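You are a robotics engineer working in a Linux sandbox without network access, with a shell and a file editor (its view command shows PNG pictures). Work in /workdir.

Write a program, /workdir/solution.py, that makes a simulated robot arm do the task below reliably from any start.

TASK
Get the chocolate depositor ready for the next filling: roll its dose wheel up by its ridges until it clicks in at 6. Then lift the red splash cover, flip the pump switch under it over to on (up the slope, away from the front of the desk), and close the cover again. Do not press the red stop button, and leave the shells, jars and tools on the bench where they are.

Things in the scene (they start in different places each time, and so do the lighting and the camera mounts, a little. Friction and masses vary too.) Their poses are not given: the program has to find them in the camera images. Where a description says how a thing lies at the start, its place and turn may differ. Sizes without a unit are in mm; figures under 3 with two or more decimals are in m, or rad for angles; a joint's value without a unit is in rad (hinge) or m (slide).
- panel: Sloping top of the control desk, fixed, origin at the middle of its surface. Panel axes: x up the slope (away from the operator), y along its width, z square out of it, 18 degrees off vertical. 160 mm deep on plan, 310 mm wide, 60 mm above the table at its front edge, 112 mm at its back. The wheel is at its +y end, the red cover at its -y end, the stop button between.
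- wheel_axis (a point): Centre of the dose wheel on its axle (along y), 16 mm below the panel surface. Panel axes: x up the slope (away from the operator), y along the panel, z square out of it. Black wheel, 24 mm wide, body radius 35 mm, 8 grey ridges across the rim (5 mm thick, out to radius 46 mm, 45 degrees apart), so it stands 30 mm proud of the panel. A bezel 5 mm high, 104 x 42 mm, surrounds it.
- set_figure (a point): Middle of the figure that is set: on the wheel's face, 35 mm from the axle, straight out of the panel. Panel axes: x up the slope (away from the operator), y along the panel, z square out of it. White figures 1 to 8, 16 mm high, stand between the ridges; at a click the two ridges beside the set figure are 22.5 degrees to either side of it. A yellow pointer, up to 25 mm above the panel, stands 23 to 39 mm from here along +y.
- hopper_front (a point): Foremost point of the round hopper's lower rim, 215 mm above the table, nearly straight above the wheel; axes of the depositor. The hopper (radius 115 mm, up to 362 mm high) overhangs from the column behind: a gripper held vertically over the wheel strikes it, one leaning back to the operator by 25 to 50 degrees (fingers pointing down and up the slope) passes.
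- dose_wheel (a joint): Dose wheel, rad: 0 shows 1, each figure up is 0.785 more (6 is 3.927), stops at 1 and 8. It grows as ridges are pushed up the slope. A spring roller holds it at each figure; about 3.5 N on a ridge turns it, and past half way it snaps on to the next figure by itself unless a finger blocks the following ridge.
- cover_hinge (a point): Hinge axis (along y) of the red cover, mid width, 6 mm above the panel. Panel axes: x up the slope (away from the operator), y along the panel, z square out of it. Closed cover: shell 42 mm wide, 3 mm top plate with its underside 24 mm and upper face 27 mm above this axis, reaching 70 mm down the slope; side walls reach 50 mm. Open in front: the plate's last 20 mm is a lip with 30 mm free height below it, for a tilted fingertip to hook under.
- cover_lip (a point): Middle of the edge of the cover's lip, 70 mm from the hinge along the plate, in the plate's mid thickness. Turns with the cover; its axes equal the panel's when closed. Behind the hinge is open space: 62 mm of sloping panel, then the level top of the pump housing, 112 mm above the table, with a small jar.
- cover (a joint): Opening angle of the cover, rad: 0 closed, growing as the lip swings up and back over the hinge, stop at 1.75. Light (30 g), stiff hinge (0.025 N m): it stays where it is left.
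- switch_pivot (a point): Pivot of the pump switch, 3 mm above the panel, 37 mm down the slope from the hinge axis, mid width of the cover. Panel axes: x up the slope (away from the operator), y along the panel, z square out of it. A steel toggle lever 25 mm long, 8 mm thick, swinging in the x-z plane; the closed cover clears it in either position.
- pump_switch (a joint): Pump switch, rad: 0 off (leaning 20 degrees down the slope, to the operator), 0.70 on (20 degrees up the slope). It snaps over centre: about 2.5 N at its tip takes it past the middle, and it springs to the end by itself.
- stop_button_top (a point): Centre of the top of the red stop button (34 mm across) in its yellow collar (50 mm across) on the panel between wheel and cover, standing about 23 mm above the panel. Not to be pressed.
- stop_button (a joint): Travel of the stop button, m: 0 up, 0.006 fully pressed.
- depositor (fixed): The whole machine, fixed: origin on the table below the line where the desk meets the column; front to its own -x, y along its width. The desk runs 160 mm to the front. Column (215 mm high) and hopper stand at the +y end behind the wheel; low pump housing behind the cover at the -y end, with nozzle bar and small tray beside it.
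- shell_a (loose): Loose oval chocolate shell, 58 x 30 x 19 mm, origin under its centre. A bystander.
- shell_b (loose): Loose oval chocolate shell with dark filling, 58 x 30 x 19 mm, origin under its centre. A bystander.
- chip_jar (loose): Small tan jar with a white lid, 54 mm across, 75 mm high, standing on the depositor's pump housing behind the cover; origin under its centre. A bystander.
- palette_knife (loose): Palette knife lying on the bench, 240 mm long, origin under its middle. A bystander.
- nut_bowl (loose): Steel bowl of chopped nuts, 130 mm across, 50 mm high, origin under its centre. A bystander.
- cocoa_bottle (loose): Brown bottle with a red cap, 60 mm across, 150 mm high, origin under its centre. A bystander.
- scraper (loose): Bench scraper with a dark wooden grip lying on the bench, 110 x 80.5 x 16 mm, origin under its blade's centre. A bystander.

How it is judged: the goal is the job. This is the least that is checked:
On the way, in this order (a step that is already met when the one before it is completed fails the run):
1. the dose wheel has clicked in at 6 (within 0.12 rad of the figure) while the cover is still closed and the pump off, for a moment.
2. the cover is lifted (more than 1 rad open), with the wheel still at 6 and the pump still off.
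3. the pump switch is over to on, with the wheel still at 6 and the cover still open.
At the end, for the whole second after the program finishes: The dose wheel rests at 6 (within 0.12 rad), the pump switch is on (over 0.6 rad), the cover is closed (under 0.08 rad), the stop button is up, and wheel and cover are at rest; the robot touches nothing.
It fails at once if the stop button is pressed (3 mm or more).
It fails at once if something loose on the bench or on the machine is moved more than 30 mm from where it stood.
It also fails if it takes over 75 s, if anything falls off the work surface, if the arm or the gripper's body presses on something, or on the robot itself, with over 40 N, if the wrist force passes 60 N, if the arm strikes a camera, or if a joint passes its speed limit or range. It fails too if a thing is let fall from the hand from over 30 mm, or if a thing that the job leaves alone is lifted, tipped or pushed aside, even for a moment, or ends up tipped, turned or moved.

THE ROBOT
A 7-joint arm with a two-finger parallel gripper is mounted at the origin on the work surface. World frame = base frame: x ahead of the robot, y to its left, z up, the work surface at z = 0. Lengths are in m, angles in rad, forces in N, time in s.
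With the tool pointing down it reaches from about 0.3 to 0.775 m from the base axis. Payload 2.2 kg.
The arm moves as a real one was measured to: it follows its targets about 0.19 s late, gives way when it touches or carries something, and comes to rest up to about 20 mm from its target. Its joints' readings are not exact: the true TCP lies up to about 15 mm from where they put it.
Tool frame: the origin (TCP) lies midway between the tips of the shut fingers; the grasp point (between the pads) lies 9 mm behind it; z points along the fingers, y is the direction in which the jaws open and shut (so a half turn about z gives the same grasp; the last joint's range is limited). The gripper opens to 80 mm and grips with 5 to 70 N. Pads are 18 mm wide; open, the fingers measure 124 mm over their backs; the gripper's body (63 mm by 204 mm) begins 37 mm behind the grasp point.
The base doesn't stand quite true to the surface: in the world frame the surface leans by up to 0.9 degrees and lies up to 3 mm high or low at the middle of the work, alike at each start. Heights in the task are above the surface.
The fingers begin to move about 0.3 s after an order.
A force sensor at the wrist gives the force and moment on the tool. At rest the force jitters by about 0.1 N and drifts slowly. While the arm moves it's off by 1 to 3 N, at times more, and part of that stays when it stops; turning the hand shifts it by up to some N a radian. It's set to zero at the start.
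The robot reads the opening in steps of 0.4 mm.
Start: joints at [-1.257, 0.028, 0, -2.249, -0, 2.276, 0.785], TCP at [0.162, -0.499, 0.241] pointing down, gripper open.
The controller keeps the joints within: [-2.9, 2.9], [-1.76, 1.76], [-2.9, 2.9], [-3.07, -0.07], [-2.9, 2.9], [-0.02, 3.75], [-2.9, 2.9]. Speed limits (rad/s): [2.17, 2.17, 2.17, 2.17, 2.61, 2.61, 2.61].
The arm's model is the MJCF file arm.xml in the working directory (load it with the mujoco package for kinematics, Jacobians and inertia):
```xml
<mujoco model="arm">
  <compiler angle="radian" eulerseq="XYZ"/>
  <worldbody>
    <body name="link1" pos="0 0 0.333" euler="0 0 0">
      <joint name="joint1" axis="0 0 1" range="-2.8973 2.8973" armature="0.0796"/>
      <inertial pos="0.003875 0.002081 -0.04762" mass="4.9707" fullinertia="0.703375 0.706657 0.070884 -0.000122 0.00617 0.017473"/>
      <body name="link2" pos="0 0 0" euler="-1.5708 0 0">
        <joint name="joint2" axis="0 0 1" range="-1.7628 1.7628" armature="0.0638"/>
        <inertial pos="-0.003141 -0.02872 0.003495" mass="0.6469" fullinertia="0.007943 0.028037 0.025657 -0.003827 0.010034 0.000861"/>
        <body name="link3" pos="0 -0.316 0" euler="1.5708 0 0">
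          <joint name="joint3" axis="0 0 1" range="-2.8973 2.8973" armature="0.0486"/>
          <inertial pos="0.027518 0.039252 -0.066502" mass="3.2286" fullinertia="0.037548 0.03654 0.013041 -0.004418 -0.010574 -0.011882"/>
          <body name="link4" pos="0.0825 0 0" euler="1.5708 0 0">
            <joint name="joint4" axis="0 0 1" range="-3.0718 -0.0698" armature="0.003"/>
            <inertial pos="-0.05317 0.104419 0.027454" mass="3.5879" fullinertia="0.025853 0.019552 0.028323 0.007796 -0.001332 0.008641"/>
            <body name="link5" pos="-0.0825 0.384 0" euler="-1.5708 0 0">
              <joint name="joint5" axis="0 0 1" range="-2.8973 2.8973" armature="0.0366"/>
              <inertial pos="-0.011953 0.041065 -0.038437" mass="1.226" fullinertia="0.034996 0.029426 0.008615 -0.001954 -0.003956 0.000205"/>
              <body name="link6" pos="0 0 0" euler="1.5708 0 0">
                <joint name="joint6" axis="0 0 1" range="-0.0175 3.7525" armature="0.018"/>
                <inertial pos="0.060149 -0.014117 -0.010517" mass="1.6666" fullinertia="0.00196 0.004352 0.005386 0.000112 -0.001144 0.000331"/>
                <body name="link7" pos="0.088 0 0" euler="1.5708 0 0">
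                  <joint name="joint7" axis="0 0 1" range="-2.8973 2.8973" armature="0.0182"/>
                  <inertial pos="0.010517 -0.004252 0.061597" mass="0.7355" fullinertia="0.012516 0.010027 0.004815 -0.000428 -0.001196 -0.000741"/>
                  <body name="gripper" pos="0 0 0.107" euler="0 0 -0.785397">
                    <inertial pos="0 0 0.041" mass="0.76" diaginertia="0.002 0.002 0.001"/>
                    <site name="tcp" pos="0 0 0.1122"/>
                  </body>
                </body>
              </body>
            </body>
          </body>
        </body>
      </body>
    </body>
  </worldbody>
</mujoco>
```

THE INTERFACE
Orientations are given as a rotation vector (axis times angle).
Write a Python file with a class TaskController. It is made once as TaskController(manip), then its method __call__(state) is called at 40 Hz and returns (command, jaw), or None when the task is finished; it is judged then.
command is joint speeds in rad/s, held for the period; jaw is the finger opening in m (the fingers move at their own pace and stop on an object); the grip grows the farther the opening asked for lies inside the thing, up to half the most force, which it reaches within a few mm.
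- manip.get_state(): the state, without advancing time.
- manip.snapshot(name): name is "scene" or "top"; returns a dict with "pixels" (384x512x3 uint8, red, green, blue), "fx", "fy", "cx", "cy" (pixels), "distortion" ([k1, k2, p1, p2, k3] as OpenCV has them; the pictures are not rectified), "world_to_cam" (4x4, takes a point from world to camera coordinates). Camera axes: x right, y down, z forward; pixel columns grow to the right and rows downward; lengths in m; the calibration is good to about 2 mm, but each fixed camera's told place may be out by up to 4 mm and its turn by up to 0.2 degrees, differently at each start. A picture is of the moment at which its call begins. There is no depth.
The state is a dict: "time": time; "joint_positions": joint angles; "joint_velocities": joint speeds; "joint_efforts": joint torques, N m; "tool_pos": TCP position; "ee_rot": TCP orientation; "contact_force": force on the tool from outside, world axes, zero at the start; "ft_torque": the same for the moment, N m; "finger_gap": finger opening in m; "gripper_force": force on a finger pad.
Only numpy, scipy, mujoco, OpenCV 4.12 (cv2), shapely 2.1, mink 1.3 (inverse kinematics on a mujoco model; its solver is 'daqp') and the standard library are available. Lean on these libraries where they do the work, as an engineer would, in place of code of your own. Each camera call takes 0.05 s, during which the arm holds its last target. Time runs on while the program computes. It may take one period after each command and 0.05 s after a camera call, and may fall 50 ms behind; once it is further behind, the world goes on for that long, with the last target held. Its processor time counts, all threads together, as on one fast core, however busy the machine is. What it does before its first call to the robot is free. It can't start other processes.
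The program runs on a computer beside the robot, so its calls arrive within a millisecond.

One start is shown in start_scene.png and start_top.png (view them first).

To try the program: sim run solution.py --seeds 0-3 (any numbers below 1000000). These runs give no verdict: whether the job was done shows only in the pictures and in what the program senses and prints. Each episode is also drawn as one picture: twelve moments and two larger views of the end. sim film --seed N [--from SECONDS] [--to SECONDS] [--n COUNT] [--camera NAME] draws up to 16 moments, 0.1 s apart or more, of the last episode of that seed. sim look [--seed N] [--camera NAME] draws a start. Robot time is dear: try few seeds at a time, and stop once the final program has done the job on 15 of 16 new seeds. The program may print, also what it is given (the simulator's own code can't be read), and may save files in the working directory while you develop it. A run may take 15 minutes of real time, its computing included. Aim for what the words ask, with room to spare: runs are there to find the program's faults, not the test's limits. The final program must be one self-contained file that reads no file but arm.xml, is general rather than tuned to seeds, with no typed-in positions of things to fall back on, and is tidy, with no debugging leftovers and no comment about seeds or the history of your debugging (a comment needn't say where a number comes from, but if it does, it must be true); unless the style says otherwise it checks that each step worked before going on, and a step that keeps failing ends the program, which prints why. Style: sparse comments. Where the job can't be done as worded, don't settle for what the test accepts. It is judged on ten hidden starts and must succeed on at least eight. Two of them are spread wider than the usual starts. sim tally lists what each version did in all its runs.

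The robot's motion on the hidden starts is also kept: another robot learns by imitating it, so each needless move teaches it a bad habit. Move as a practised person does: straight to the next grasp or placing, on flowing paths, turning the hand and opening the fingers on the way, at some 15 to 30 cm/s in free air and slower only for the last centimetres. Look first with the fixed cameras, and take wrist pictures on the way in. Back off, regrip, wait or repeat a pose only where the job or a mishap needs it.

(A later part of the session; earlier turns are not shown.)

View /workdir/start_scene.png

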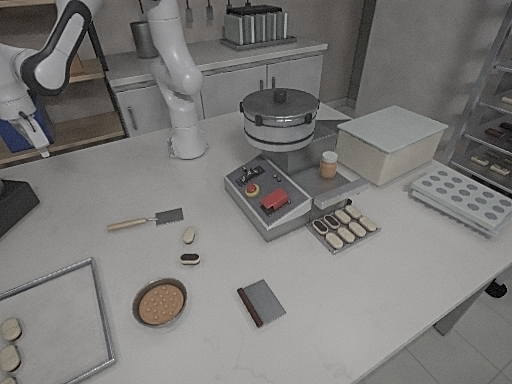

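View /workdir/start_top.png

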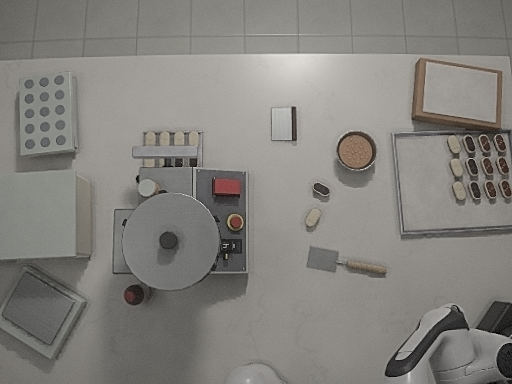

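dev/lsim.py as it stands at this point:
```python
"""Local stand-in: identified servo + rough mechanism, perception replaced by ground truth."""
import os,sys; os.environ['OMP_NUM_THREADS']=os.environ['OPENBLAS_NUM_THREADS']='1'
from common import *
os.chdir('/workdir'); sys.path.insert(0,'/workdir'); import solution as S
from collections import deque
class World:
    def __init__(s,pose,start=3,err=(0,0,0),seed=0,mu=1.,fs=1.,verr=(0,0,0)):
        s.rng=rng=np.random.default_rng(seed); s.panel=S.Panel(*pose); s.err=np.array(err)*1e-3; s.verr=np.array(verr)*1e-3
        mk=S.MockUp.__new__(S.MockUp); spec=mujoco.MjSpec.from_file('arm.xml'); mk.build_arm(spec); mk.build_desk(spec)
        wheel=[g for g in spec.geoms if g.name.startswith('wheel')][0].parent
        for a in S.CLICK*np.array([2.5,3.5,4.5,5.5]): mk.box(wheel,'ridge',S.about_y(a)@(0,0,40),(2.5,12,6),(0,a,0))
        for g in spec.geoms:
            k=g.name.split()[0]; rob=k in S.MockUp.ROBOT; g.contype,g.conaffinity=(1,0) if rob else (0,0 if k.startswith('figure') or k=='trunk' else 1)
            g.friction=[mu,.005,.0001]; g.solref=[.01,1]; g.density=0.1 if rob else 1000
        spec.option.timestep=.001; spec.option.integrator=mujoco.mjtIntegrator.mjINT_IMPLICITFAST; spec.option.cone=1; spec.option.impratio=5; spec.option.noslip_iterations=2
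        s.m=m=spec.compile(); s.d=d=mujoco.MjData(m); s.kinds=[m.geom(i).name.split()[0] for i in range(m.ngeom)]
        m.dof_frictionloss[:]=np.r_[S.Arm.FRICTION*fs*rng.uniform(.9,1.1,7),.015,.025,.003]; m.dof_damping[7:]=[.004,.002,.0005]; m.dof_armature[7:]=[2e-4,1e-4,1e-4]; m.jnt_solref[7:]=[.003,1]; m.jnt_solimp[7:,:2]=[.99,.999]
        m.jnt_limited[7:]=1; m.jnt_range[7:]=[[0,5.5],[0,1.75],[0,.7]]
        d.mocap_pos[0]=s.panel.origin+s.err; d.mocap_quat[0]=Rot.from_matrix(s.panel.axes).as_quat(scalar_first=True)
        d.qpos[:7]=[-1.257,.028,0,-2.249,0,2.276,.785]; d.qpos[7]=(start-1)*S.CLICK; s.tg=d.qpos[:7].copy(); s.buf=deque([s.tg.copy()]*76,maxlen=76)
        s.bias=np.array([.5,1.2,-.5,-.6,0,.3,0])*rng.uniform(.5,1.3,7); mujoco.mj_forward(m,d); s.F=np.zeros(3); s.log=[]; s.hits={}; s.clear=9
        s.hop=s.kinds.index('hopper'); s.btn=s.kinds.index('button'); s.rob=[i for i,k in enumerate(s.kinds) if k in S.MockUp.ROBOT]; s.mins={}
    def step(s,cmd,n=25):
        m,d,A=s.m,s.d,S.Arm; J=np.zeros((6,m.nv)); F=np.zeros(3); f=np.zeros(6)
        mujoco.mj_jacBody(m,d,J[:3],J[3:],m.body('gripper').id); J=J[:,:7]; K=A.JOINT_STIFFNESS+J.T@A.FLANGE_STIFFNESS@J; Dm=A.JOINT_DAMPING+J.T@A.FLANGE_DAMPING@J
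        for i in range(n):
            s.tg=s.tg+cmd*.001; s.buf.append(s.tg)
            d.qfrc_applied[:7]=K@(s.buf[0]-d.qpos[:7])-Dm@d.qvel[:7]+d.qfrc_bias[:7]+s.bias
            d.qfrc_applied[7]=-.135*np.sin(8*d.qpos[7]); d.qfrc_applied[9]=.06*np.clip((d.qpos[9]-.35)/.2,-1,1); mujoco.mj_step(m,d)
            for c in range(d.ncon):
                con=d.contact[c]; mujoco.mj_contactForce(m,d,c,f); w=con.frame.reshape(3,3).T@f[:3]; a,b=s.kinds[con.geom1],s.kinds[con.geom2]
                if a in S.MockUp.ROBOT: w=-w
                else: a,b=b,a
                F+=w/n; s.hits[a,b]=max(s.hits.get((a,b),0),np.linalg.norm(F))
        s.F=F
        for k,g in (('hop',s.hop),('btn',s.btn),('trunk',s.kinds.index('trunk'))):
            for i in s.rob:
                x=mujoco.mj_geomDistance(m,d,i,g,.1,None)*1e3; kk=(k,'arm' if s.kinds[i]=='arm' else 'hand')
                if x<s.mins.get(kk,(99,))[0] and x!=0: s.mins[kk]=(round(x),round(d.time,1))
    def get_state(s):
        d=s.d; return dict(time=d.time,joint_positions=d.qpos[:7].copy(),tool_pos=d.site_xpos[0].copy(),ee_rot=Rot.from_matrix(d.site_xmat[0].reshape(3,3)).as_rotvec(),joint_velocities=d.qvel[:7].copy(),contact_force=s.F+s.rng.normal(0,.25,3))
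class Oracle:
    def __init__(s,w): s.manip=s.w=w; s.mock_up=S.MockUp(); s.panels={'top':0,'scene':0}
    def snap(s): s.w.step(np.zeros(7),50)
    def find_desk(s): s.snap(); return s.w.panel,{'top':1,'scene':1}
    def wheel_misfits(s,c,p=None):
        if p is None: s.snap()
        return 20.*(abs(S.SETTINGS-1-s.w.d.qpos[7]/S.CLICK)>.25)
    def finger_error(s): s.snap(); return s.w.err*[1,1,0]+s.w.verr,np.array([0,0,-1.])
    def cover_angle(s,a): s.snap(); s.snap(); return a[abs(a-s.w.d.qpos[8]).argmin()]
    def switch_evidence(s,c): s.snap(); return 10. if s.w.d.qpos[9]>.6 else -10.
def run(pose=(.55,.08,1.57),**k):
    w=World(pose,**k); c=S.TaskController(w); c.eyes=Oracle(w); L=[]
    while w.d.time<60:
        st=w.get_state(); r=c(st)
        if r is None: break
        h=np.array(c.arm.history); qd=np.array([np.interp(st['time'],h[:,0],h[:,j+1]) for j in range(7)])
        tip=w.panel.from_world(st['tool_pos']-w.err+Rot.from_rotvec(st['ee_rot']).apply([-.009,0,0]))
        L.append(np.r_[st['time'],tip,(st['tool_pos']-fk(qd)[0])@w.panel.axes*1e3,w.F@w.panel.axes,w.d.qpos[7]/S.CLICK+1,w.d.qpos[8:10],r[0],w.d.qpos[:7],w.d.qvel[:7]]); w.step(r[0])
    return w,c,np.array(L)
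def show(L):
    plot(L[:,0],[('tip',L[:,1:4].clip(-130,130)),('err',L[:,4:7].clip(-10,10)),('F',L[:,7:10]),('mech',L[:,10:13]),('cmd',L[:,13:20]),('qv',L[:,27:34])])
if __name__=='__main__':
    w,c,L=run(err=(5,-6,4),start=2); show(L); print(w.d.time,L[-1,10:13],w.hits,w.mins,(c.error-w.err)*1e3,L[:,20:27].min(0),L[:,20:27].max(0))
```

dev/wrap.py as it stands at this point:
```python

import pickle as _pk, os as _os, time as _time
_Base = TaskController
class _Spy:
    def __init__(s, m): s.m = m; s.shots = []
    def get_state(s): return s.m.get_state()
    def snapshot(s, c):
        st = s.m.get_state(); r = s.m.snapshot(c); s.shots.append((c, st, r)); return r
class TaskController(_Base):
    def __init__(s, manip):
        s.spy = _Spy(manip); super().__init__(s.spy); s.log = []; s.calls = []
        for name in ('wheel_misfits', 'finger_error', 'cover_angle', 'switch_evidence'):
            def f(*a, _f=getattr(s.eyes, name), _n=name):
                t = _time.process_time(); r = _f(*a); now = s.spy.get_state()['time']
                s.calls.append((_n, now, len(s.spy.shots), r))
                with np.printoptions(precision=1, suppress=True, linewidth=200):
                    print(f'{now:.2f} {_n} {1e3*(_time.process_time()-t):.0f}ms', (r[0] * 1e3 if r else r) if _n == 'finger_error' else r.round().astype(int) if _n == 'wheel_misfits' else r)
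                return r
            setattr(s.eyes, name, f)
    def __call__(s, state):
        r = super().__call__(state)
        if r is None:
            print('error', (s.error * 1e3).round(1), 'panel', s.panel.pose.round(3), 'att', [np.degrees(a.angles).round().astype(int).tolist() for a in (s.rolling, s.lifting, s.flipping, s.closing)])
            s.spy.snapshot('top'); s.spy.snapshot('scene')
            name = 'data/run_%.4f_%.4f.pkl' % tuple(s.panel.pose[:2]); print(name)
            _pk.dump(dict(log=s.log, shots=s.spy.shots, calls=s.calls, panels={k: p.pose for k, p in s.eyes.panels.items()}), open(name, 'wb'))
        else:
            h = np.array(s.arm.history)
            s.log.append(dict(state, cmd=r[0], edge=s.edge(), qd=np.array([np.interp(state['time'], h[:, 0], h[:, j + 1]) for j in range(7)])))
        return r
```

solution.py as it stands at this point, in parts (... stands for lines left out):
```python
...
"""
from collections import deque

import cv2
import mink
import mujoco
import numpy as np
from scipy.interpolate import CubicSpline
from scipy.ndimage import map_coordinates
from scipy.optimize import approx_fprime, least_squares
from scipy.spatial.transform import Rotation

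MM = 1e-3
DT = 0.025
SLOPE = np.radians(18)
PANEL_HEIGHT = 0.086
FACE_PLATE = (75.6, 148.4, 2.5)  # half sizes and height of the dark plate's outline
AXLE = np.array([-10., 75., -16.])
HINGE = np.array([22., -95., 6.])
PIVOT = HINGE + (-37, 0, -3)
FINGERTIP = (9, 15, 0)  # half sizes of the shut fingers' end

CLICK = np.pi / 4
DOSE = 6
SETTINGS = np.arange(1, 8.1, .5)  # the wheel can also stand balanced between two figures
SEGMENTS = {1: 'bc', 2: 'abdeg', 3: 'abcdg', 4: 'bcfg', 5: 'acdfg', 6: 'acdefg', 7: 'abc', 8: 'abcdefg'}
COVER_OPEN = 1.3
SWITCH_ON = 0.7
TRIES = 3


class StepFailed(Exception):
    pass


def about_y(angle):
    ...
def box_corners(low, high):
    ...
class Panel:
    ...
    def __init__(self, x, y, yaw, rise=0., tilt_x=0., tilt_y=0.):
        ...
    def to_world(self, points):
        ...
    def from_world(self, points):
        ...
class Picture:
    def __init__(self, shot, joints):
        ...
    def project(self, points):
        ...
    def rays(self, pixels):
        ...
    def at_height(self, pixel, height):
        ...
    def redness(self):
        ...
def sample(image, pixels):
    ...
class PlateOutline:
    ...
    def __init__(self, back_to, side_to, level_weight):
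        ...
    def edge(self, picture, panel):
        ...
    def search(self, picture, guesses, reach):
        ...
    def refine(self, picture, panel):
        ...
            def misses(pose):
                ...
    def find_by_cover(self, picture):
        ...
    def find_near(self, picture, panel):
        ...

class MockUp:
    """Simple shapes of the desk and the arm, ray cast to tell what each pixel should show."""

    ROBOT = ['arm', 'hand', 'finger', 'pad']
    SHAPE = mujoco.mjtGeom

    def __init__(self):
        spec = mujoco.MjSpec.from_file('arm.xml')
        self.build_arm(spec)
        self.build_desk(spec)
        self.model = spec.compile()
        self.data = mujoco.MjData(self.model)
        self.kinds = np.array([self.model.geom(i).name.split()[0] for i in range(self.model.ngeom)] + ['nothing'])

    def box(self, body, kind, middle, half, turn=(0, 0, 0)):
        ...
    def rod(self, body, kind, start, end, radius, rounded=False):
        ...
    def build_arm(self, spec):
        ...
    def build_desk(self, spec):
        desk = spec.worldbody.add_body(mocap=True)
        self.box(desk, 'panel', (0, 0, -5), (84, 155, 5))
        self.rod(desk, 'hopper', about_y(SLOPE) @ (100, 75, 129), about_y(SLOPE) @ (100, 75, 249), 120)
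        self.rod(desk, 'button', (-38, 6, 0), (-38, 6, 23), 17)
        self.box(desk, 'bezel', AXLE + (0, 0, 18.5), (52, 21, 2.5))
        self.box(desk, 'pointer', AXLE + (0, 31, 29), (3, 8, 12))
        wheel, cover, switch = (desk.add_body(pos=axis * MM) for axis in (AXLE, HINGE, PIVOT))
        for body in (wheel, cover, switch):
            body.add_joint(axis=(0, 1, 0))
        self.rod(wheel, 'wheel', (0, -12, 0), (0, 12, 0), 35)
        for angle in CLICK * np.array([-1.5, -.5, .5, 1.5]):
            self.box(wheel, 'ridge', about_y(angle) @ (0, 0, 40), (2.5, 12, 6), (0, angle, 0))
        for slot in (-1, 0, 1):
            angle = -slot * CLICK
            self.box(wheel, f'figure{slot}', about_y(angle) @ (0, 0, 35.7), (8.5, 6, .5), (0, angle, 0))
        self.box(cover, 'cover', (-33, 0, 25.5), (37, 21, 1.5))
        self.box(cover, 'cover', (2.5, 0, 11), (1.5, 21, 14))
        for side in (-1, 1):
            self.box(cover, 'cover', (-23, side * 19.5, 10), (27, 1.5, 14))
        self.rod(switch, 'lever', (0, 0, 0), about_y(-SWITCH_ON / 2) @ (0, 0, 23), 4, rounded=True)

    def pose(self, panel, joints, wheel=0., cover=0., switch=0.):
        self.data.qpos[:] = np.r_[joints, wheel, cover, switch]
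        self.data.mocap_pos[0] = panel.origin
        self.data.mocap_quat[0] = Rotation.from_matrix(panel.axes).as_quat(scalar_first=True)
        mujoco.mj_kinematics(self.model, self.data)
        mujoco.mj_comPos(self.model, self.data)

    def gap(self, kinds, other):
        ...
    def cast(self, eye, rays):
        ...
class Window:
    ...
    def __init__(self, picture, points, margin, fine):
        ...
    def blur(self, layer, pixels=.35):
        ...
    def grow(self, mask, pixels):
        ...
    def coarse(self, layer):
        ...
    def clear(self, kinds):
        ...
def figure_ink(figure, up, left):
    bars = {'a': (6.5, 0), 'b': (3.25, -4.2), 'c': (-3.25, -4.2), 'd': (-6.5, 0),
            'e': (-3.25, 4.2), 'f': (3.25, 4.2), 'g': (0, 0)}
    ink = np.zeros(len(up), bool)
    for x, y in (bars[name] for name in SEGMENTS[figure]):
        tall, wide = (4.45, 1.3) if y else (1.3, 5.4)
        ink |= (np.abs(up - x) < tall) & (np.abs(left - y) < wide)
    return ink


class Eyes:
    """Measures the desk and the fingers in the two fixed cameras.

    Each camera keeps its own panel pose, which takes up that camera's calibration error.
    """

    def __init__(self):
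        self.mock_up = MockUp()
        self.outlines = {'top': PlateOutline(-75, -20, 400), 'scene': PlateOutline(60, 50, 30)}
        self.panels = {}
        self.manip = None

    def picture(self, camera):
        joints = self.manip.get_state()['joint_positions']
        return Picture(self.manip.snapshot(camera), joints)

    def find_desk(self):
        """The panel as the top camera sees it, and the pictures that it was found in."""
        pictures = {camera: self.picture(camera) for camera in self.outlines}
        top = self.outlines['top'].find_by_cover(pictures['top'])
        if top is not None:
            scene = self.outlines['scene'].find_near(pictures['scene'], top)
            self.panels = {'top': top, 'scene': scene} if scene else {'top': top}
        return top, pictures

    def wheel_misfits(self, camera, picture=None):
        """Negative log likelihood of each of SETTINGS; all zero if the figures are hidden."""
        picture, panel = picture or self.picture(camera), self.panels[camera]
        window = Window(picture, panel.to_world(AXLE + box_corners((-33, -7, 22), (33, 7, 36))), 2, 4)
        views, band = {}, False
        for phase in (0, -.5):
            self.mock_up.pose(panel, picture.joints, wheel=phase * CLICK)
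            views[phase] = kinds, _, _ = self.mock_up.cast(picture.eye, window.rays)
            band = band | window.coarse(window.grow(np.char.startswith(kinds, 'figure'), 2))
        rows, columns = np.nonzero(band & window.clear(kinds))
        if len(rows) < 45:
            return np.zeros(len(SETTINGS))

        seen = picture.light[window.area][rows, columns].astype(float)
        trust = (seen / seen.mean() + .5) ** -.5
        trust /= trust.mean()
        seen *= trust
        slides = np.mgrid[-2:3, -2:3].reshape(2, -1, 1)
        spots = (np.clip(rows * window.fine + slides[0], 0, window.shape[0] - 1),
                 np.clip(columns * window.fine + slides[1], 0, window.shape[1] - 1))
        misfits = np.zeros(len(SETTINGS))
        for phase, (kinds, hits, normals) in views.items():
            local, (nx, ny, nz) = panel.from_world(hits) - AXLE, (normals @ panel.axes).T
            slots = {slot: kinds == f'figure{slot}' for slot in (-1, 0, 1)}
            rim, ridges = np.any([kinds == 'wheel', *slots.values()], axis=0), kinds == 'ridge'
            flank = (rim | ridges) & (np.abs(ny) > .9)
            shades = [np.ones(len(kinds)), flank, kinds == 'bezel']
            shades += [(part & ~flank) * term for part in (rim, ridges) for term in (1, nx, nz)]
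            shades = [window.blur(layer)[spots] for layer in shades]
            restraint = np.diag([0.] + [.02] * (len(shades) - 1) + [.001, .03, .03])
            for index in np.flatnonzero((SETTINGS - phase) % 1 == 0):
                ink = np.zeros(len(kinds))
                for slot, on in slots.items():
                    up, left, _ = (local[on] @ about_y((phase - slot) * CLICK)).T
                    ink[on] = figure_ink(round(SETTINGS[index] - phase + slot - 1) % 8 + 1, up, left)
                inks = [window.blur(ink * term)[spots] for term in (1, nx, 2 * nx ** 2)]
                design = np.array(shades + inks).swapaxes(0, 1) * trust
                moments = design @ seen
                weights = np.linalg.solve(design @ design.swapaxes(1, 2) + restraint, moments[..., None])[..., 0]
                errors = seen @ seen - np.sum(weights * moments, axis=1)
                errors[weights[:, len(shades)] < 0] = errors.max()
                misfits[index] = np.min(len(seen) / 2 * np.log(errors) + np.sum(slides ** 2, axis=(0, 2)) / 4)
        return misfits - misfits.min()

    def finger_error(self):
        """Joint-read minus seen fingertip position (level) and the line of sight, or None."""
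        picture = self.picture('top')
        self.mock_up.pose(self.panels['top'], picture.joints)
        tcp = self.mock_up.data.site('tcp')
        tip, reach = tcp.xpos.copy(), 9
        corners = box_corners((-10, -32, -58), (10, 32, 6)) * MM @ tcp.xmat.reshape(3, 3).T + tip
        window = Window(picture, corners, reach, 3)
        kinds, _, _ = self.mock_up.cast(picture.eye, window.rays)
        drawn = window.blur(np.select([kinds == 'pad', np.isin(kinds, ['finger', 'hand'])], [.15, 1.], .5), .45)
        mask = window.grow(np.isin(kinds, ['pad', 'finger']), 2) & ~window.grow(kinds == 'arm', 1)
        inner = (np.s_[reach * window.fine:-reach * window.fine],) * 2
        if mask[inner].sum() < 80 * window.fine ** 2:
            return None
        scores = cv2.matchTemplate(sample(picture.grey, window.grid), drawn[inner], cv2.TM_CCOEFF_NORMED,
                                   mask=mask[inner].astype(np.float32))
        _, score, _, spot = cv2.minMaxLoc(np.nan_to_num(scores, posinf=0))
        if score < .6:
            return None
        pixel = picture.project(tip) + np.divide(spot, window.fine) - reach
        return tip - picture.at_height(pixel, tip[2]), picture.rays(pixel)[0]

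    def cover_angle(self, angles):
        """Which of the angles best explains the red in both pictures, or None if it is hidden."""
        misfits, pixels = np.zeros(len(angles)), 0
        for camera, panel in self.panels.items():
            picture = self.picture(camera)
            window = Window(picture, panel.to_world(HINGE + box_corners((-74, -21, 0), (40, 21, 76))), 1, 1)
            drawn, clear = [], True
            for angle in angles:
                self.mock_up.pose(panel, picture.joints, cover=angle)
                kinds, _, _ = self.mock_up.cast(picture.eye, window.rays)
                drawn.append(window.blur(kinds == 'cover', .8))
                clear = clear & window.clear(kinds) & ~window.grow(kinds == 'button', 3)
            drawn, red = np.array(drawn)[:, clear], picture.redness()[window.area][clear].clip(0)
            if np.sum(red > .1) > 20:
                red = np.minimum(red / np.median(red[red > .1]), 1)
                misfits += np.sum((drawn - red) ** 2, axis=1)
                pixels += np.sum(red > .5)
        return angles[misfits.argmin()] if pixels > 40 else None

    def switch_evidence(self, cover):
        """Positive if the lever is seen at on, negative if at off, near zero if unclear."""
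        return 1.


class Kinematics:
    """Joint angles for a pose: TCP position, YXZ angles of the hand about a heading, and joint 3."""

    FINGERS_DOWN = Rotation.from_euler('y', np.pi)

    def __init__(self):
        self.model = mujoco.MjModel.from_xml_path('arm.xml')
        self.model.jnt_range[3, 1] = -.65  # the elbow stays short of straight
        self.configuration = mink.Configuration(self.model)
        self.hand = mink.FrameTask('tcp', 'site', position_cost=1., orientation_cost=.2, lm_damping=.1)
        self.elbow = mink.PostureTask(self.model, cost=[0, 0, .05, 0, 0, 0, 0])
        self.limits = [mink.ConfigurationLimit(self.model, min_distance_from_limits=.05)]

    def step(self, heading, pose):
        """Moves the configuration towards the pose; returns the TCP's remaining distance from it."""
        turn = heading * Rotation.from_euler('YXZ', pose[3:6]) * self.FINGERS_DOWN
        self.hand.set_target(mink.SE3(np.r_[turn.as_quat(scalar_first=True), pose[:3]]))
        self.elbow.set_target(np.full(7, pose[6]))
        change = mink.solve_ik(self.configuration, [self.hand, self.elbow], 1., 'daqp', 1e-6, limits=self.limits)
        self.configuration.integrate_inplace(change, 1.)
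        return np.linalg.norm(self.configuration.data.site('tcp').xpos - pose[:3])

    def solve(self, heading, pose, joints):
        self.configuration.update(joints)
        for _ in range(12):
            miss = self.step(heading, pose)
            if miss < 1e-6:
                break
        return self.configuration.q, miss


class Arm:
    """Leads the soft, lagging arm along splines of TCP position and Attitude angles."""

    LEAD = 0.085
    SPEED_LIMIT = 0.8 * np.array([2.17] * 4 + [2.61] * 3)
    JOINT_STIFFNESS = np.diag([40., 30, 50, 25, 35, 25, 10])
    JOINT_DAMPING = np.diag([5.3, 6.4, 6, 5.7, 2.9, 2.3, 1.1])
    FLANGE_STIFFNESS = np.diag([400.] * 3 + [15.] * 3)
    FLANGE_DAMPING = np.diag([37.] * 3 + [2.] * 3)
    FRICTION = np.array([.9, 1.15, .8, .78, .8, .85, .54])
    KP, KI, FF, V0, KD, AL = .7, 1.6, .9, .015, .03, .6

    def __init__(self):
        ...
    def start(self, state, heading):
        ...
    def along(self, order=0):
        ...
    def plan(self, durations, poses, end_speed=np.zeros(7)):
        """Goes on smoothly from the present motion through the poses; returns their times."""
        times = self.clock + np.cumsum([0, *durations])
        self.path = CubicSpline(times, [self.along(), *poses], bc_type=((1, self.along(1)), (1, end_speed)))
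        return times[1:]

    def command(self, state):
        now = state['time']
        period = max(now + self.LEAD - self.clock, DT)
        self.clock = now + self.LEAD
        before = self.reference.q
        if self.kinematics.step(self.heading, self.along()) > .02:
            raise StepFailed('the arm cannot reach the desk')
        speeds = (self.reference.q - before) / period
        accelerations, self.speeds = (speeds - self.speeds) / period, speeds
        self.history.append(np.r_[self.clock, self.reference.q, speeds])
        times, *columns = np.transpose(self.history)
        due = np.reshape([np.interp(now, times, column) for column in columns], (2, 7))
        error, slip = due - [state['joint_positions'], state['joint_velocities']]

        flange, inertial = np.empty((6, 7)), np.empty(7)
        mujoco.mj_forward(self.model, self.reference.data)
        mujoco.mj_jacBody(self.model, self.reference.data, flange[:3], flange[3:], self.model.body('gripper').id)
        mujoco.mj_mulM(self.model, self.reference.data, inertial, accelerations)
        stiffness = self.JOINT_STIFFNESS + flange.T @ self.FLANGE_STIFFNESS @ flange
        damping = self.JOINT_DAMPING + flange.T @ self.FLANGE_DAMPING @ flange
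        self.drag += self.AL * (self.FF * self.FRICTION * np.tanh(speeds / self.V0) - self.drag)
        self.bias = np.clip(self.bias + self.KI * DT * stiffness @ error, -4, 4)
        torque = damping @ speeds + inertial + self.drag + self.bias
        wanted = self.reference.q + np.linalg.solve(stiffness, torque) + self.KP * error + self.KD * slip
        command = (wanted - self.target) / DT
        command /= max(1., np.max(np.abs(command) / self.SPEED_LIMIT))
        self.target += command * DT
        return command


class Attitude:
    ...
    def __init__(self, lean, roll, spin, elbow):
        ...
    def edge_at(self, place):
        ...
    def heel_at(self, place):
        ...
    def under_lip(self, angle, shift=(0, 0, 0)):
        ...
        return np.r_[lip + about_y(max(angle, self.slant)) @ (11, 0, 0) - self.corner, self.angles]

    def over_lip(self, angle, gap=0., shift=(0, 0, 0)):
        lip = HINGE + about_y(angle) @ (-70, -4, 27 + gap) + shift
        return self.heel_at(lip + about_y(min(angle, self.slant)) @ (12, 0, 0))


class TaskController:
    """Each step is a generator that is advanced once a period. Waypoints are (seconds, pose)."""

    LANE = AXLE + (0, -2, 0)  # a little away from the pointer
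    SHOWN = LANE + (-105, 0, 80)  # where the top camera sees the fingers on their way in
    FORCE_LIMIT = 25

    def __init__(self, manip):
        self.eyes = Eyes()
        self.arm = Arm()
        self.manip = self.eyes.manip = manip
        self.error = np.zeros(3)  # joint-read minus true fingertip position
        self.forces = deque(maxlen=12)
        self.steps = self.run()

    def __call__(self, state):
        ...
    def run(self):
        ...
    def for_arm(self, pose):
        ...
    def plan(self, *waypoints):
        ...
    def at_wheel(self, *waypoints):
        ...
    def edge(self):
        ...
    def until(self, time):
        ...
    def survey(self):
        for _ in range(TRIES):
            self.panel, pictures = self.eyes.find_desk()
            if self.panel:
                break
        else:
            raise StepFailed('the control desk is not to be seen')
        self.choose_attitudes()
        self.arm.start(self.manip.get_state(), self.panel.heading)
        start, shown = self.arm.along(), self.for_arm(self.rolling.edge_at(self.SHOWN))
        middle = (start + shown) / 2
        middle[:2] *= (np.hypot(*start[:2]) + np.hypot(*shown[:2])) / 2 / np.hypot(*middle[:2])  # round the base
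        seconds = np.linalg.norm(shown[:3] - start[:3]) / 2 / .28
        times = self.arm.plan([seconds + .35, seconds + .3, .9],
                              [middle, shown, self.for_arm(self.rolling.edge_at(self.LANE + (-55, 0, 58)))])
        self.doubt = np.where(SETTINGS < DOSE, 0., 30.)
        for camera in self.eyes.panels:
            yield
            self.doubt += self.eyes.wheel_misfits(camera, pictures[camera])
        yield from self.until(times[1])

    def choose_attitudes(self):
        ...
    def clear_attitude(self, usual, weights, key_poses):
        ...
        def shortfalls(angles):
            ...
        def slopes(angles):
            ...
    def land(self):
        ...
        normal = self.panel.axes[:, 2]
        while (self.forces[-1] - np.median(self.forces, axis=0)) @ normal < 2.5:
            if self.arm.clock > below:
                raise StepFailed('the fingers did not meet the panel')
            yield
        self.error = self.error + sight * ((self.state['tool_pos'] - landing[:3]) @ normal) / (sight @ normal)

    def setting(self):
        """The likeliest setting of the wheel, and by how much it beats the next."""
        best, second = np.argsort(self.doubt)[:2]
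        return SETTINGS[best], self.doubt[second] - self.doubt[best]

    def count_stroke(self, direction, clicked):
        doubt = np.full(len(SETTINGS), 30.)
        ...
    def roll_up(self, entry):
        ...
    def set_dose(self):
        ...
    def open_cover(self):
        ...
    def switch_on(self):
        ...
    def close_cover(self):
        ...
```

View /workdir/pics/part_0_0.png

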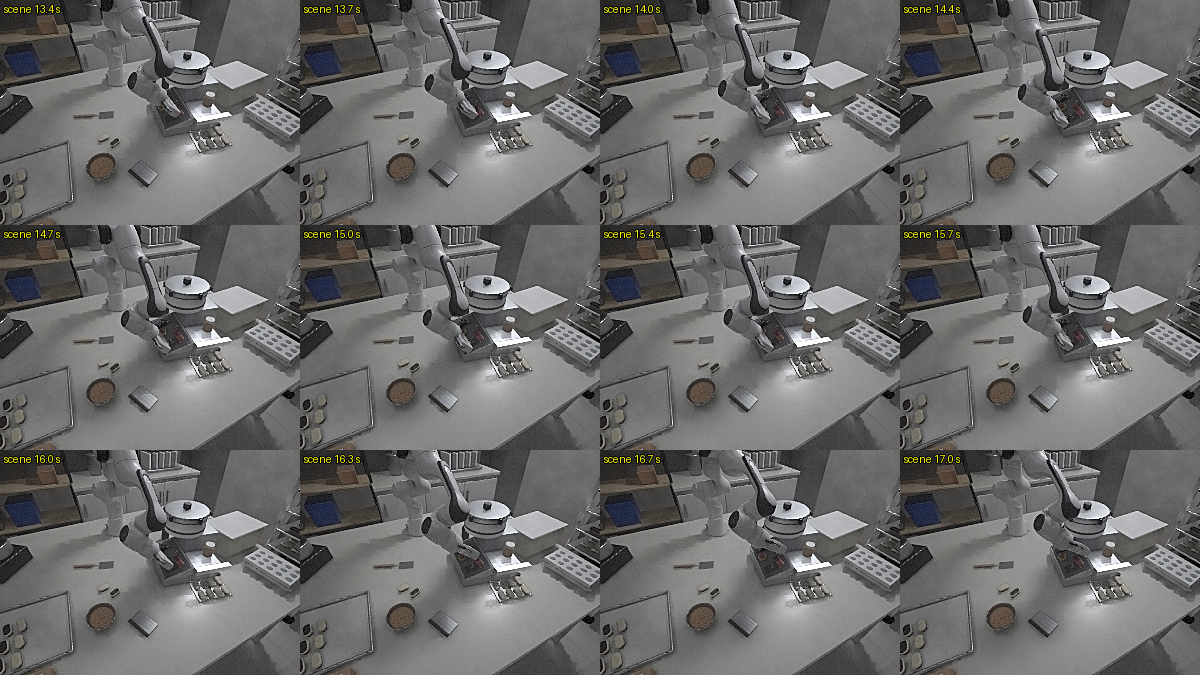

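```bash
cd /workdir/dev; cat > vis.py <<'E'
from lsim import *
import io,contextlib
from multiprocessing import Pool
d=load(0); mu=S.MockUp()
def one(p):
    with contextlib.redirect_stdout(io.StringIO()): w,c,L=run(p,start=5)
    P=S.Panel(*p); i0=np.flatnonzero(L[:,10]>5.9)[0]; out=f'{p}\n'
    for cam in ('top','scene'):
        pic=S.Picture(d[cam][0],0); win=S.Window(pic,P.to_world(S.AXLE+S.box_corners((-33,-7,22),(33,7,36))),6,2); r=[]
        for i in [0,*range(i0+20,i0+130,8)]:
            mu.pose(P,L[i,20:27]); k=mu.cast(pic.eye,win.rays)[0]
            if i==0: band=win.coarse(win.grow(np.char.startswith(k,'figure'),2))
            r.append((band&win.clear(k)).sum())
        out+=f'  {cam:5s} '+' '.join('%4d'%x for x in r)+'\n'
    return out+'  x          '+' '.join('%4d'%x for x in L[i0+20:i0+130:8,1])+'\n  y          '+' '.join('%4d'%x for x in L[i0+20:i0+130:8,2])
with Pool(4) as p: print('\n'.join(p.map(one,[(.55,0,1.1),(.55,0,1.57),(.55,0,1.8),(.5,-.04,2.0),(.6,0,1.95),(.5,.15,2.0),(.6,-.05,1.4),(.5,.05,1.8)])))
E
python vis.py
```

```text
(0.55, 0, 1.1)
  top     87   24   75   87   87   87   87   87   87   87   87   87   87   87   87
  scene  139  120  139  139  139  139  139  139  139  139  139  139  139  139  139
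  x           -19  -39  -59  -77  -82  -83  -81  -74  -67  -59  -51  -43  -35  -24
  y            72   72   64   33    1  -25  -53  -75  -91  -97  -96  -93  -94  -94
(0.55, 0, 1.57)
  top     62    0   49   62   62   62   62   62   62   62   62   62   62   62   62
  scene  145   68  118  145  145  145  145  145  145  145  140  113  134  143  116
  x           -17  -37  -57  -76  -82  -82  -80  -75  -68  -60  -52  -44  -36  -25
  y            73   72   65   37    5  -22  -49  -72  -89  -96  -96  -93  -94  -94
(0.55, 0, 1.8)
  top     35    0   24   35   35   35   35   35   35   35   35   35   30   28   17
  scene  147   49   93  141  147  147  147  147   43    0    0    0    0    0   30
  x           -17  -37  -57  -76  -82  -82  -81  -75  -67  -60  -52  -43  -36  -26
  y            73   72   65   37    6  -22  -49  -73  -89  -96  -96  -94  -94  -94
(0.5, -0.04, 2.0)
  top      0    0    0    0    0    0    0    0    0    0    0    0    0    0    0
  scene  147   26   80  120  147  147  145    6    0    0    0    0    0    0    0
  x           -17  -37  -57  -77  -82  -83  -81  -75  -67  -60  -52  -44  -37  -26
  y            72   72   65   38    5  -22  -49  -73  -89  -97  -96  -93  -93  -94
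(0.6, 0, 1.95)
  top     15    0    8   15   15   15   15   15   15   15   15   15   14   12    6
  scene  159   36   96  138  159  159  159  158   38    0    0    0    0    0    0
  x           -17  -37  -57  -76  -82  -82  -79  -72  -64  -57  -50  -40  -33  -22
  y            72   72   65   38    6  -22  -49  -72  -89  -97  -95  -94  -94  -94
(0.5, 0.15, 2.0)
  top     85   16   65   85   85   85   85   85   85   59   33   12    2    0    0
  scene  124    0   17   50   83   88   26    0    0    0    0    0    0    0    0
  x           -17  -37  -57  -76  -82  -82  -81  -75  -67  -60  -52  -43  -36  -26
  y            73   72   65   37    6  -22  -49  -73  -89  -96  -96  -94  -94  -94
(0.6, -0.05, 1.4)
  top     56    5   52   56   56   56   56   56   56   56   56   56   56   56   56
  scene  153  107  148  153  153  153  153  153  153  153  153  153  153  153  153
  x           -19  -39  -59  -77  -83  -82  -79  -74  -67  -59  -51  -43  -35  -24
  y            73   72   63   33    2  -26  -53  -75  -91  -96  -96  -93  -94  -94
(0.5, 0.05, 1.8)
  top     65    4   50   65   65   65   65   65   65   65   65   65   56   51   38
  scene  140   31   81  122  140  140  140  140   22    0    0    0    0    2   21
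  x           -17  -37  -57  -77  -82  -82  -81  -75  -67  -60  -52  -43  -36  -25
  y            73   72   65   37    6  -22  -49  -73  -89  -96  -96  -94  -94  -94
```

```bash
cd /workdir; python - <<'E'
s=open('solution.py').read()
a=s.index("\n    def switch_evidence"); b=s.index("\n\nclass Kinematics")
s=s[:a]+s[b:]
s=s.replace("        self.rod(switch, 'lever', (0, 0, 0), about_y(-SWITCH_ON / 2) @ (0, 0, 23), 4, rounded=True)\n","")
s=s.replace("""        wheel, cover, switch = (desk.add_body(pos=axis * MM) for axis in (AXLE, HINGE, PIVOT))
        for body in (wheel, cover, switch):""","""        wheel, cover = (desk.add_body(pos=axis * MM) for axis in (AXLE, HINGE))
        for body in (wheel, cover):""").replace("cover=0., switch=0.","cover=0.").replace("wheel, cover, switch]","wheel, cover]").replace("SWITCH_ON = 0.7\n","").replace("COVER_OPEN = 1.3\n","COVER_OPEN = 1.35\n")
s=s.replace("import CubicSpline","import CubicHermiteSpline, CubicSpline, PchipInterpolator")
s=s.replace("""        self.path = CubicSpline(times, [self.along(), *poses], bc_type=((1, self.along(1)), (1, end_speed)))
""","""        poses = np.array([self.along(), *poses])
        speeds = CubicSpline(times, poses, bc_type=((1, self.along(1)), (1, end_speed)))(times, 1)
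        speeds[1:-1, 3:] = PchipInterpolator(times, poses[:, 3:])(times[1:-1], 1)  # no overshoot in turning
        self.path = CubicHermiteSpline(times, poses, speeds)
""")
s=s.replace("    KP, KI, FF, V0, KD, AL = .7, 1.6, .9, .015, .03, .6\n","    KP, KI, KD = .7, 1.6, .03\n").replace("self.AL * (self.FF * self.FRICTION * np.tanh(speeds / self.V0) - self.drag)",".6 * (.9 * self.FRICTION * np.tanh(speeds / .015) - self.drag)")
s=s.replace("    def __init__(self):\n        self.mock_up = MockUp()","    def __init__(self, manip):\n        self.manip = manip\n        self.mock_up = MockUp()").replace("        self.panels = {}\n        self.manip = None\n","        self.panels = {}\n")
s=s.replace("""        self.eyes = Eyes()
        self.arm = Arm()
        self.manip = self.eyes.manip = manip
""","""        self.manip = manip
        self.eyes = Eyes(manip)
        self.arm = Arm()
""")
s=s.replace('''class TaskController:''','''def turning(pose, towards, share):
    """The pose with the hand turned part of the way towards another attitude."""
    return np.r_[pose[:3], pose[3:] + share * (towards.angles - pose[3:])]


class Dial:
    """What is known of the wheel's setting, as a negative log likelihood for each of SETTINGS."""

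    def __init__(self):
        self.doubt = np.where(SETTINGS < DOSE, 0., 30.)

    def see(self, misfits):
        self.doubt = self.doubt + misfits

    def stroke(self, direction, clicked):
        doubt = np.full(len(SETTINGS), 30.)
        for setting, cost in zip(SETTINGS, self.doubt - self.doubt.min()):
            if setting % 1:
                outcomes = {-.5: 6, .5: 0, 1.5: 0}
            else:
                outcomes = {0: 12 if clicked else 0, 1: 0, 2: 14}
            for clicks, surprise in outcomes.items():
                index = np.abs(SETTINGS - setting - direction * clicks).argmin()
                doubt[index] = min(doubt[index], cost + surprise)
        self.doubt = doubt

    def setting(self):
        return SETTINGS[self.doubt.argmin()]

    def sure(self):
        best, second = np.sort(self.doubt)[:2]
        return second - best > 4


class TaskController:''')
s=s.replace("        self.doubt = np.where(SETTINGS < DOSE, 0., 30.)\n        for camera","        for camera").replace("self.doubt += self.eyes.wheel_misfits(camera, pictures[camera])","self.dial.see(self.eyes.wheel_misfits(camera, pictures[camera]))").replace("        self.arm = Arm()\n","        self.arm = Arm()\n        self.dial = Dial()\n        self.cover = 0.\n")
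a=s.index('    def setting(self):\n        """The likeliest')
s=s[:a]+'''    def stroke(self, direction, entry):
        """Rolls the wheel by one click; ends above it, on the way back."""
        if direction > 0:
            push = [(.3, -13, 38), (.3, -2, 41.5), (.22, 7, 45), (.2, 6, 52), (.22, -9, 56), (.3, -28, 45)]
        else:
            push = [(.35, -2, 47), (.35, -13, 40.5), (.3, -21, 37), (.25, -29, 46), (.25, -30, 57), (.3, -15, 62)]
        times = self.plan(*self.at_wheel(*entry, *push))
        yield from self.until(times[len(entry) - 1])
        places, forces = yield from self.until(times[-2])
        x, _, z = (places - AXLE).T
        through = np.any((z < 47) & (x > 0 if direction > 0 else x < -14))
        self.dial.stroke(direction, through and np.max(-direction * forces[:, 0]) > 2)

    def set_dose(self):
        entries = {1: [(.25, -27, 44), (.22, -23.5, 36)], -1: [(.55, 3, 61), (.35, 9, 51)]}
        direction, entry = 1, [(.3, -43, 33), (.25, -25, 35)]
        for _ in range(TRIES + 1):
            yield from self.stroke(direction, entry)
            while self.dial.sure() and direction * (DOSE - self.dial.setting()) > 0:
                yield from self.stroke(direction, entries[direction])
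            yield from self.check_dose()
            if self.dial.setting() == DOSE:
                return
            direction = 1 if self.dial.setting() < DOSE else -1
            entry = [(1.1, -58, 58), *[(seconds + .15, x, z) for seconds, x, z in entries[direction]]]
        raise StepFailed(f'the dose wheel stays at {self.dial.setting():g}')

    def check_dose(self):
        """Reads the wheel on the way to the cover, halting there only if the setting is in doubt."""
        away = self.rolling.edge_at(self.LANE + (-47, -6, 62))
        passing = turning(self.rolling.edge_at((-82, -5, 48)), self.lifting, .5)
        if self.dial.sure():
            times = self.plan((.35, away), (.6, passing), (.8, self.lifting.under_lip(0, (-20, 0, 0))))
        else:
            times = self.plan((.35, away), (.7, passing))
        yield from self.until(times[1] - .05)
        for camera in reversed(self.eyes.panels):
            self.dial.see(self.eyes.wheel_misfits(camera))
            yield
            yield

    def look_at_cover(self, angles):
        self.cover = self.eyes.cover_angle(angles)
        if self.cover is None:
            clear, = self.plan((1., self.lifting.under_lip(1., (-85, 0, 10))))
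            yield from self.until(clear + .1)
            self.cover = self.eyes.cover_angle(angles)
        if self.cover is None:
            raise StepFailed('the cover is not to be seen')

    def open_cover(self):
        hand = self.lifting
        for attempt in range(TRIES):
            deeper = np.array([2 * attempt, 0, 0])
            lift = [hand.under_lip(angle, deeper) for angle in np.linspace(self.cover, COVER_OPEN, 6)]
            ready = hand.under_lip(self.cover, (-20, 0, 0))
            way = np.linalg.norm(self.for_arm(ready)[:3] - self.arm.along()[:3])
            times = self.plan((.25 + way / .17, ready), (.4, hand.under_lip(self.cover, (-2, 0, 0))),
                              *[(.24, pose) for pose in lift[1:-1]], (.4, lift[-1]))
            yield from self.until(times[-1])
            times = self.plan((.5, turning(hand.under_lip(COVER_OPEN, (-48, 0, -12)), self.flipping, .4)),
                              (.45, self.flipping.edge_at(PIVOT + (-29, 0, 28))),
                              (.35, self.flipping.edge_at(PIVOT + (-21, 0, 18))))
            yield from self.until(times[0] + .1)
            yield from self.look_at_cover(np.r_[0:.9:.2, .95:1.76:.075])
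            if self.cover > 1.12:
                return
        raise StepFailed('the cover will not open')

    def switch_on(self):
        """Pushes the lever over; it is on when it gives way and is then met again at its far stop."""
        hand, speed = self.flipping, .03
        for height in 18 - 2 * np.arange(TRIES):
            ready, beyond = (self.for_arm(hand.edge_at(PIVOT + (x, 0, height))) for x in (-18, 18))
            way = np.linalg.norm(ready[:3] - self.arm.along()[:3])
            forward = np.r_[speed * self.panel.axes[:, 0], np.zeros(4)]
            start, = self.arm.plan([.3 + way / .12], [ready], forward)
            yield from self.until(start)
            end, = self.arm.plan([.036 / speed], [beyond], forward)
            rest, met, home = np.median(self.forces, axis=0), None, False
            while not home and self.arm.clock < end:
                yield
                x = self.edge()[0]
                if (rest - np.median(list(self.forces)[-3:], axis=0)) @ self.panel.axes[:, 0] > 2.2:
                    met = x if met is None else met
                    home = x > met + 8 and x > PIVOT[0] - 4
            if home:
                return
            back = self.plan((.4, hand.edge_at(PIVOT + (-3, 0, 42))), (.5, hand.edge_at(PIVOT + (-32, 0, 40))))
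            yield from self.until(back[-1])
        raise StepFailed('the pump switch will not go over')

    def close_cover(self):
        hand = self.closing
        leave = [(.4, turning(self.flipping.edge_at(PIVOT + (-5, 0, 40)), hand, .2))]
        for attempt in range(TRIES):
            press = hand.over_lip(0, -2 - 2 * attempt)
            if self.cover > .5:
                pull = [hand.over_lip(angle) for angle in np.linspace(self.cover, 0, 6)[1:-1]]
                times = self.plan(*leave, (.5, turning(hand.over_lip(self.cover, 9, (-48, 0, 16)), self.flipping, .3)),
                                  (.4, hand.over_lip(self.cover, 9, (-12, 0, 22))), (.35, hand.over_lip(self.cover, 9)),
                                  (.45, pull[0]), *[(.25, pose) for pose in pull[1:]], (.5, press))
            else:
                times = self.plan((.7, hand.over_lip(self.cover, 14)), (.9, press))
            yield from self.until(times[-1] + .05)
            clear, = self.plan((.8, hand.over_lip(0, 48, (-32, 0, 0))))
            yield from self.until(clear + .1)
            yield from self.look_at_cover(np.r_[-.03:.2:.03, .25:1.76:.15])
            if self.cover < .075:
                return
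            leave = []
        raise StepFailed('the cover will not close')
'''
open('solution.py','w').write(s)
l=open('dev/lsim.py').read()
l=l.replace("        for g in spec.geoms:\n            k=","        sw=wheel.parent.add_body(pos=S.PIVOT*1e-3); sw.add_joint(axis=(0,1,0)); mk.rod(sw,'lever',(0,0,0),S.about_y(-.35)@(0,0,23),4,True)\n        for g in spec.geoms:\n            k=")
open('dev/lsim.py','w').write(l)
E
cd dev; sed -i 's/S.Eyes()/S.Eyes(None)/' replay.py; sed -i "s/, 'switch_evidence'//" wrap.py; cat > t2.py <<'E'
from lsim import *
import io,contextlib
from multiprocessing import Pool
def one(k):
    o=io.StringIO()
    with contextlib.redirect_stdout(o): w,c,L=run(**k)
    ws=L[::8,10]; st=[x for i,x in enumerate(ws.round(1)[:-2]) if abs(ws[i+2]-ws[i])<.02]; seq=[x for i,x in enumerate(st) if i==0 or x!=st[i-1]]
    return f"{k} {o.getvalue().strip()[:40]} {L[-1,[0,10,11,12]].round(2)} open {L[:,11].max():.2f} {np.array(seq)} F {np.linalg.norm(L[:,7:10],axis=1).max():.0f} { {k:round(v) for k,v in w.hits.items() if k[0] in ('arm','hand') or k[1] in ('pointer','bezel','button')} }"
K=[dict(start=s,mu=m) for s in (2.5,3.5,4.5,5.5,7,8,1) for m in (.5,1.)]+[dict(verr=v,mu=m) for v in [(0,4,0),(0,-4,0),(6,0,0),(-6,0,0),(0,7,0),(0,-7,0)] for m in (.5,1.)]+[dict(err=(8,-8,z)) for z in (-14,14)]
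with Pool(4) as p: print('\n'.join(p.map(one,K)))
E
python t2.py
```

```text
{'start': 2.5, 'mu': 0.5} Done: dose at 6, pump on, cover closed. [22.03  6.   -0.    0.7 ] open 1.36 [2.5 4.  5.  6. ] F 16 {}
{'start': 2.5, 'mu': 1.0} Done: dose at 6, pump on, cover closed. [22.03  6.   -0.    0.7 ] open 1.36 [2.5 4.  5.  6. ] F 16 {}
{'start': 3.5, 'mu': 0.5} Done: dose at 6, pump on, cover closed. [20.33  6.01 -0.    0.7 ] open 1.36 [3.5 5.  6. ] F 16 {}
{'start': 3.5, 'mu': 1.0} Done: dose at 6, pump on, cover closed. [20.33  6.01 -0.    0.7 ] open 1.36 [3.5 5.  6. ] F 16 {}
{'start': 4.5, 'mu': 0.5} Done: dose at 6, pump on, cover closed. [16.27  6.01 -0.    0.7 ] open 1.36 [4.5 6. ] F 16 {}
{'start': 4.5, 'mu': 1.0} Done: dose at 6, pump on, cover closed. [16.27  6.02  0.    0.7 ] open 1.36 [4.5 6. ] F 16 {}
{'start': 5.5, 'mu': 0.5} Done: dose at 6, pump on, cover closed. [21.03  5.99 -0.    0.7 ] open 1.36 [5.5 7.  6. ] F 16 {}
{'start': 5.5, 'mu': 1.0} Done: dose at 6, pump on, cover closed. [21.03  5.99 -0.    0.7 ] open 1.36 [5.5 7.  6. ] F 20 {}
{'start': 7, 'mu': 0.5} Done: dose at 6, pump on, cover closed. [23.33  5.98 -0.    0.7 ] open 1.36 [7. 8. 7. 6.] F 15 {}
{'start': 7, 'mu': 1.0} Done: dose at 6, pump on, cover closed. [23.33  5.99 -0.    0.7 ] open 1.36 [7. 8. 7. 6.] F 19 {}
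{'start': 8, 'mu': 0.5} Stopped: the hand ran into something. [ 5.83  8.    0.   -0.  ] open 0.00 [8.] F 26 {}
{'start': 8, 'mu': 1.0} Stopped: the hand ran into something. [ 5.83  8.    0.   -0.  ] open 0.00 [8.] F 25 {}
{'start': 1, 'mu': 0.5} Done: dose at 6, pump on, cover closed. [22.83  6.   -0.    0.7 ] open 1.36 [1. 2. 3. 4. 5. 6.] F 15 {}
{'start': 1, 'mu': 1.0} Done: dose at 6, pump on, cover closed. [22.83  6.01  0.    0.7 ] open 1.36 [1. 2. 3. 4. 5. 6.] F 15 {}
{'verr': (0, 4, 0), 'mu': 0.5} Done: dose at 6, pump on, cover closed. [19.23  6.01 -0.    0.7 ] open 1.43 [3. 4. 5. 6.] F 17 {}
{'verr': (0, 4, 0), 'mu': 1.0} Done: dose at 6, pump on, cover closed. [19.25  6.01  0.    0.7 ] open 1.42 [3. 4. 5. 6.] F 17 {}
{'verr': (0, -4, 0), 'mu': 0.5} Done: dose at 6, pump on, cover closed. [19.63  6.01 -0.    0.7 ] open 1.29 [3. 4. 5. 6.] F 14 {}
{'verr': (0, -4, 0), 'mu': 1.0} Done: dose at 6, pump on, cover closed. [19.63  6.02 -0.    0.7 ] open 1.29 [3. 4. 5. 6.] F 16 {}
{'verr': (6, 0, 0), 'mu': 0.5} Done: dose at 6, pump on, cover closed. [19.45  6.   -0.    0.7 ] open 1.36 [3. 4. 5. 6.] F 18 {}
{'verr': (6, 0, 0), 'mu': 1.0} Done: dose at 6, pump on, cover closed. [19.45  6.02  0.    0.7 ] open 1.36 [3. 4. 5. 6.] F 18 {}
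{'verr': (-6, 0, 0), 'mu': 0.5} Done: dose at 6, pump on, cover closed. [19.3  6.  -0.   0.7] open 1.36 [3. 4. 5. 6.] F 15 {}
{'verr': (-6, 0, 0), 'mu': 1.0} Done: dose at 6, pump on, cover closed. [19.4   6.01  0.    0.7 ] open 1.36 [3. 4. 5. 6.] F 15 {}
{'verr': (0, 7, 0), 'mu': 0.5} Done: dose at 6, pump on, cover closed. [19.   6.  -0.   0.7] open 1.49 [3. 4. 5. 6.] F 8 {('finger', 'bezel'): 8, ('pad', 'bezel'): 8}
{'verr': (0, 7, 0), 'mu': 1.0} Done: dose at 6, pump on, cover closed. [19.    6.01 -0.    0.7 ] open 1.49 [3. 4. 5. 6.] F 18 {('finger', 'bezel'): 18, ('pad', 'bezel'): 18}
{'verr': (0, -7, 0), 'mu': 0.5} Done: dose at 6, pump on, cover closed. [19.78  5.99 -0.    0.7 ] open 1.23 [3. 4. 5. 6.] F 20 {}
{'verr': (0, -7, 0), 'mu': 1.0} Done: dose at 6, pump on, cover closed. [19.78  5.99 -0.    0.7 ] open 1.24 [3. 4. 5. 6.] F 22 {}
{'err': (8, -8, -14)} Done: dose at 6, pump on, cover closed. [19.98  6.01  0.    0.7 ] open 1.36 [3. 4. 5. 6.] F 20 {}
{'err': (8, -8, 14)} Done: dose at 6, pump on, cover closed. [18.85  6.01 -0.    0.7 ] open 1.36 [3. 4. 5. 6.] F 18 {}
```

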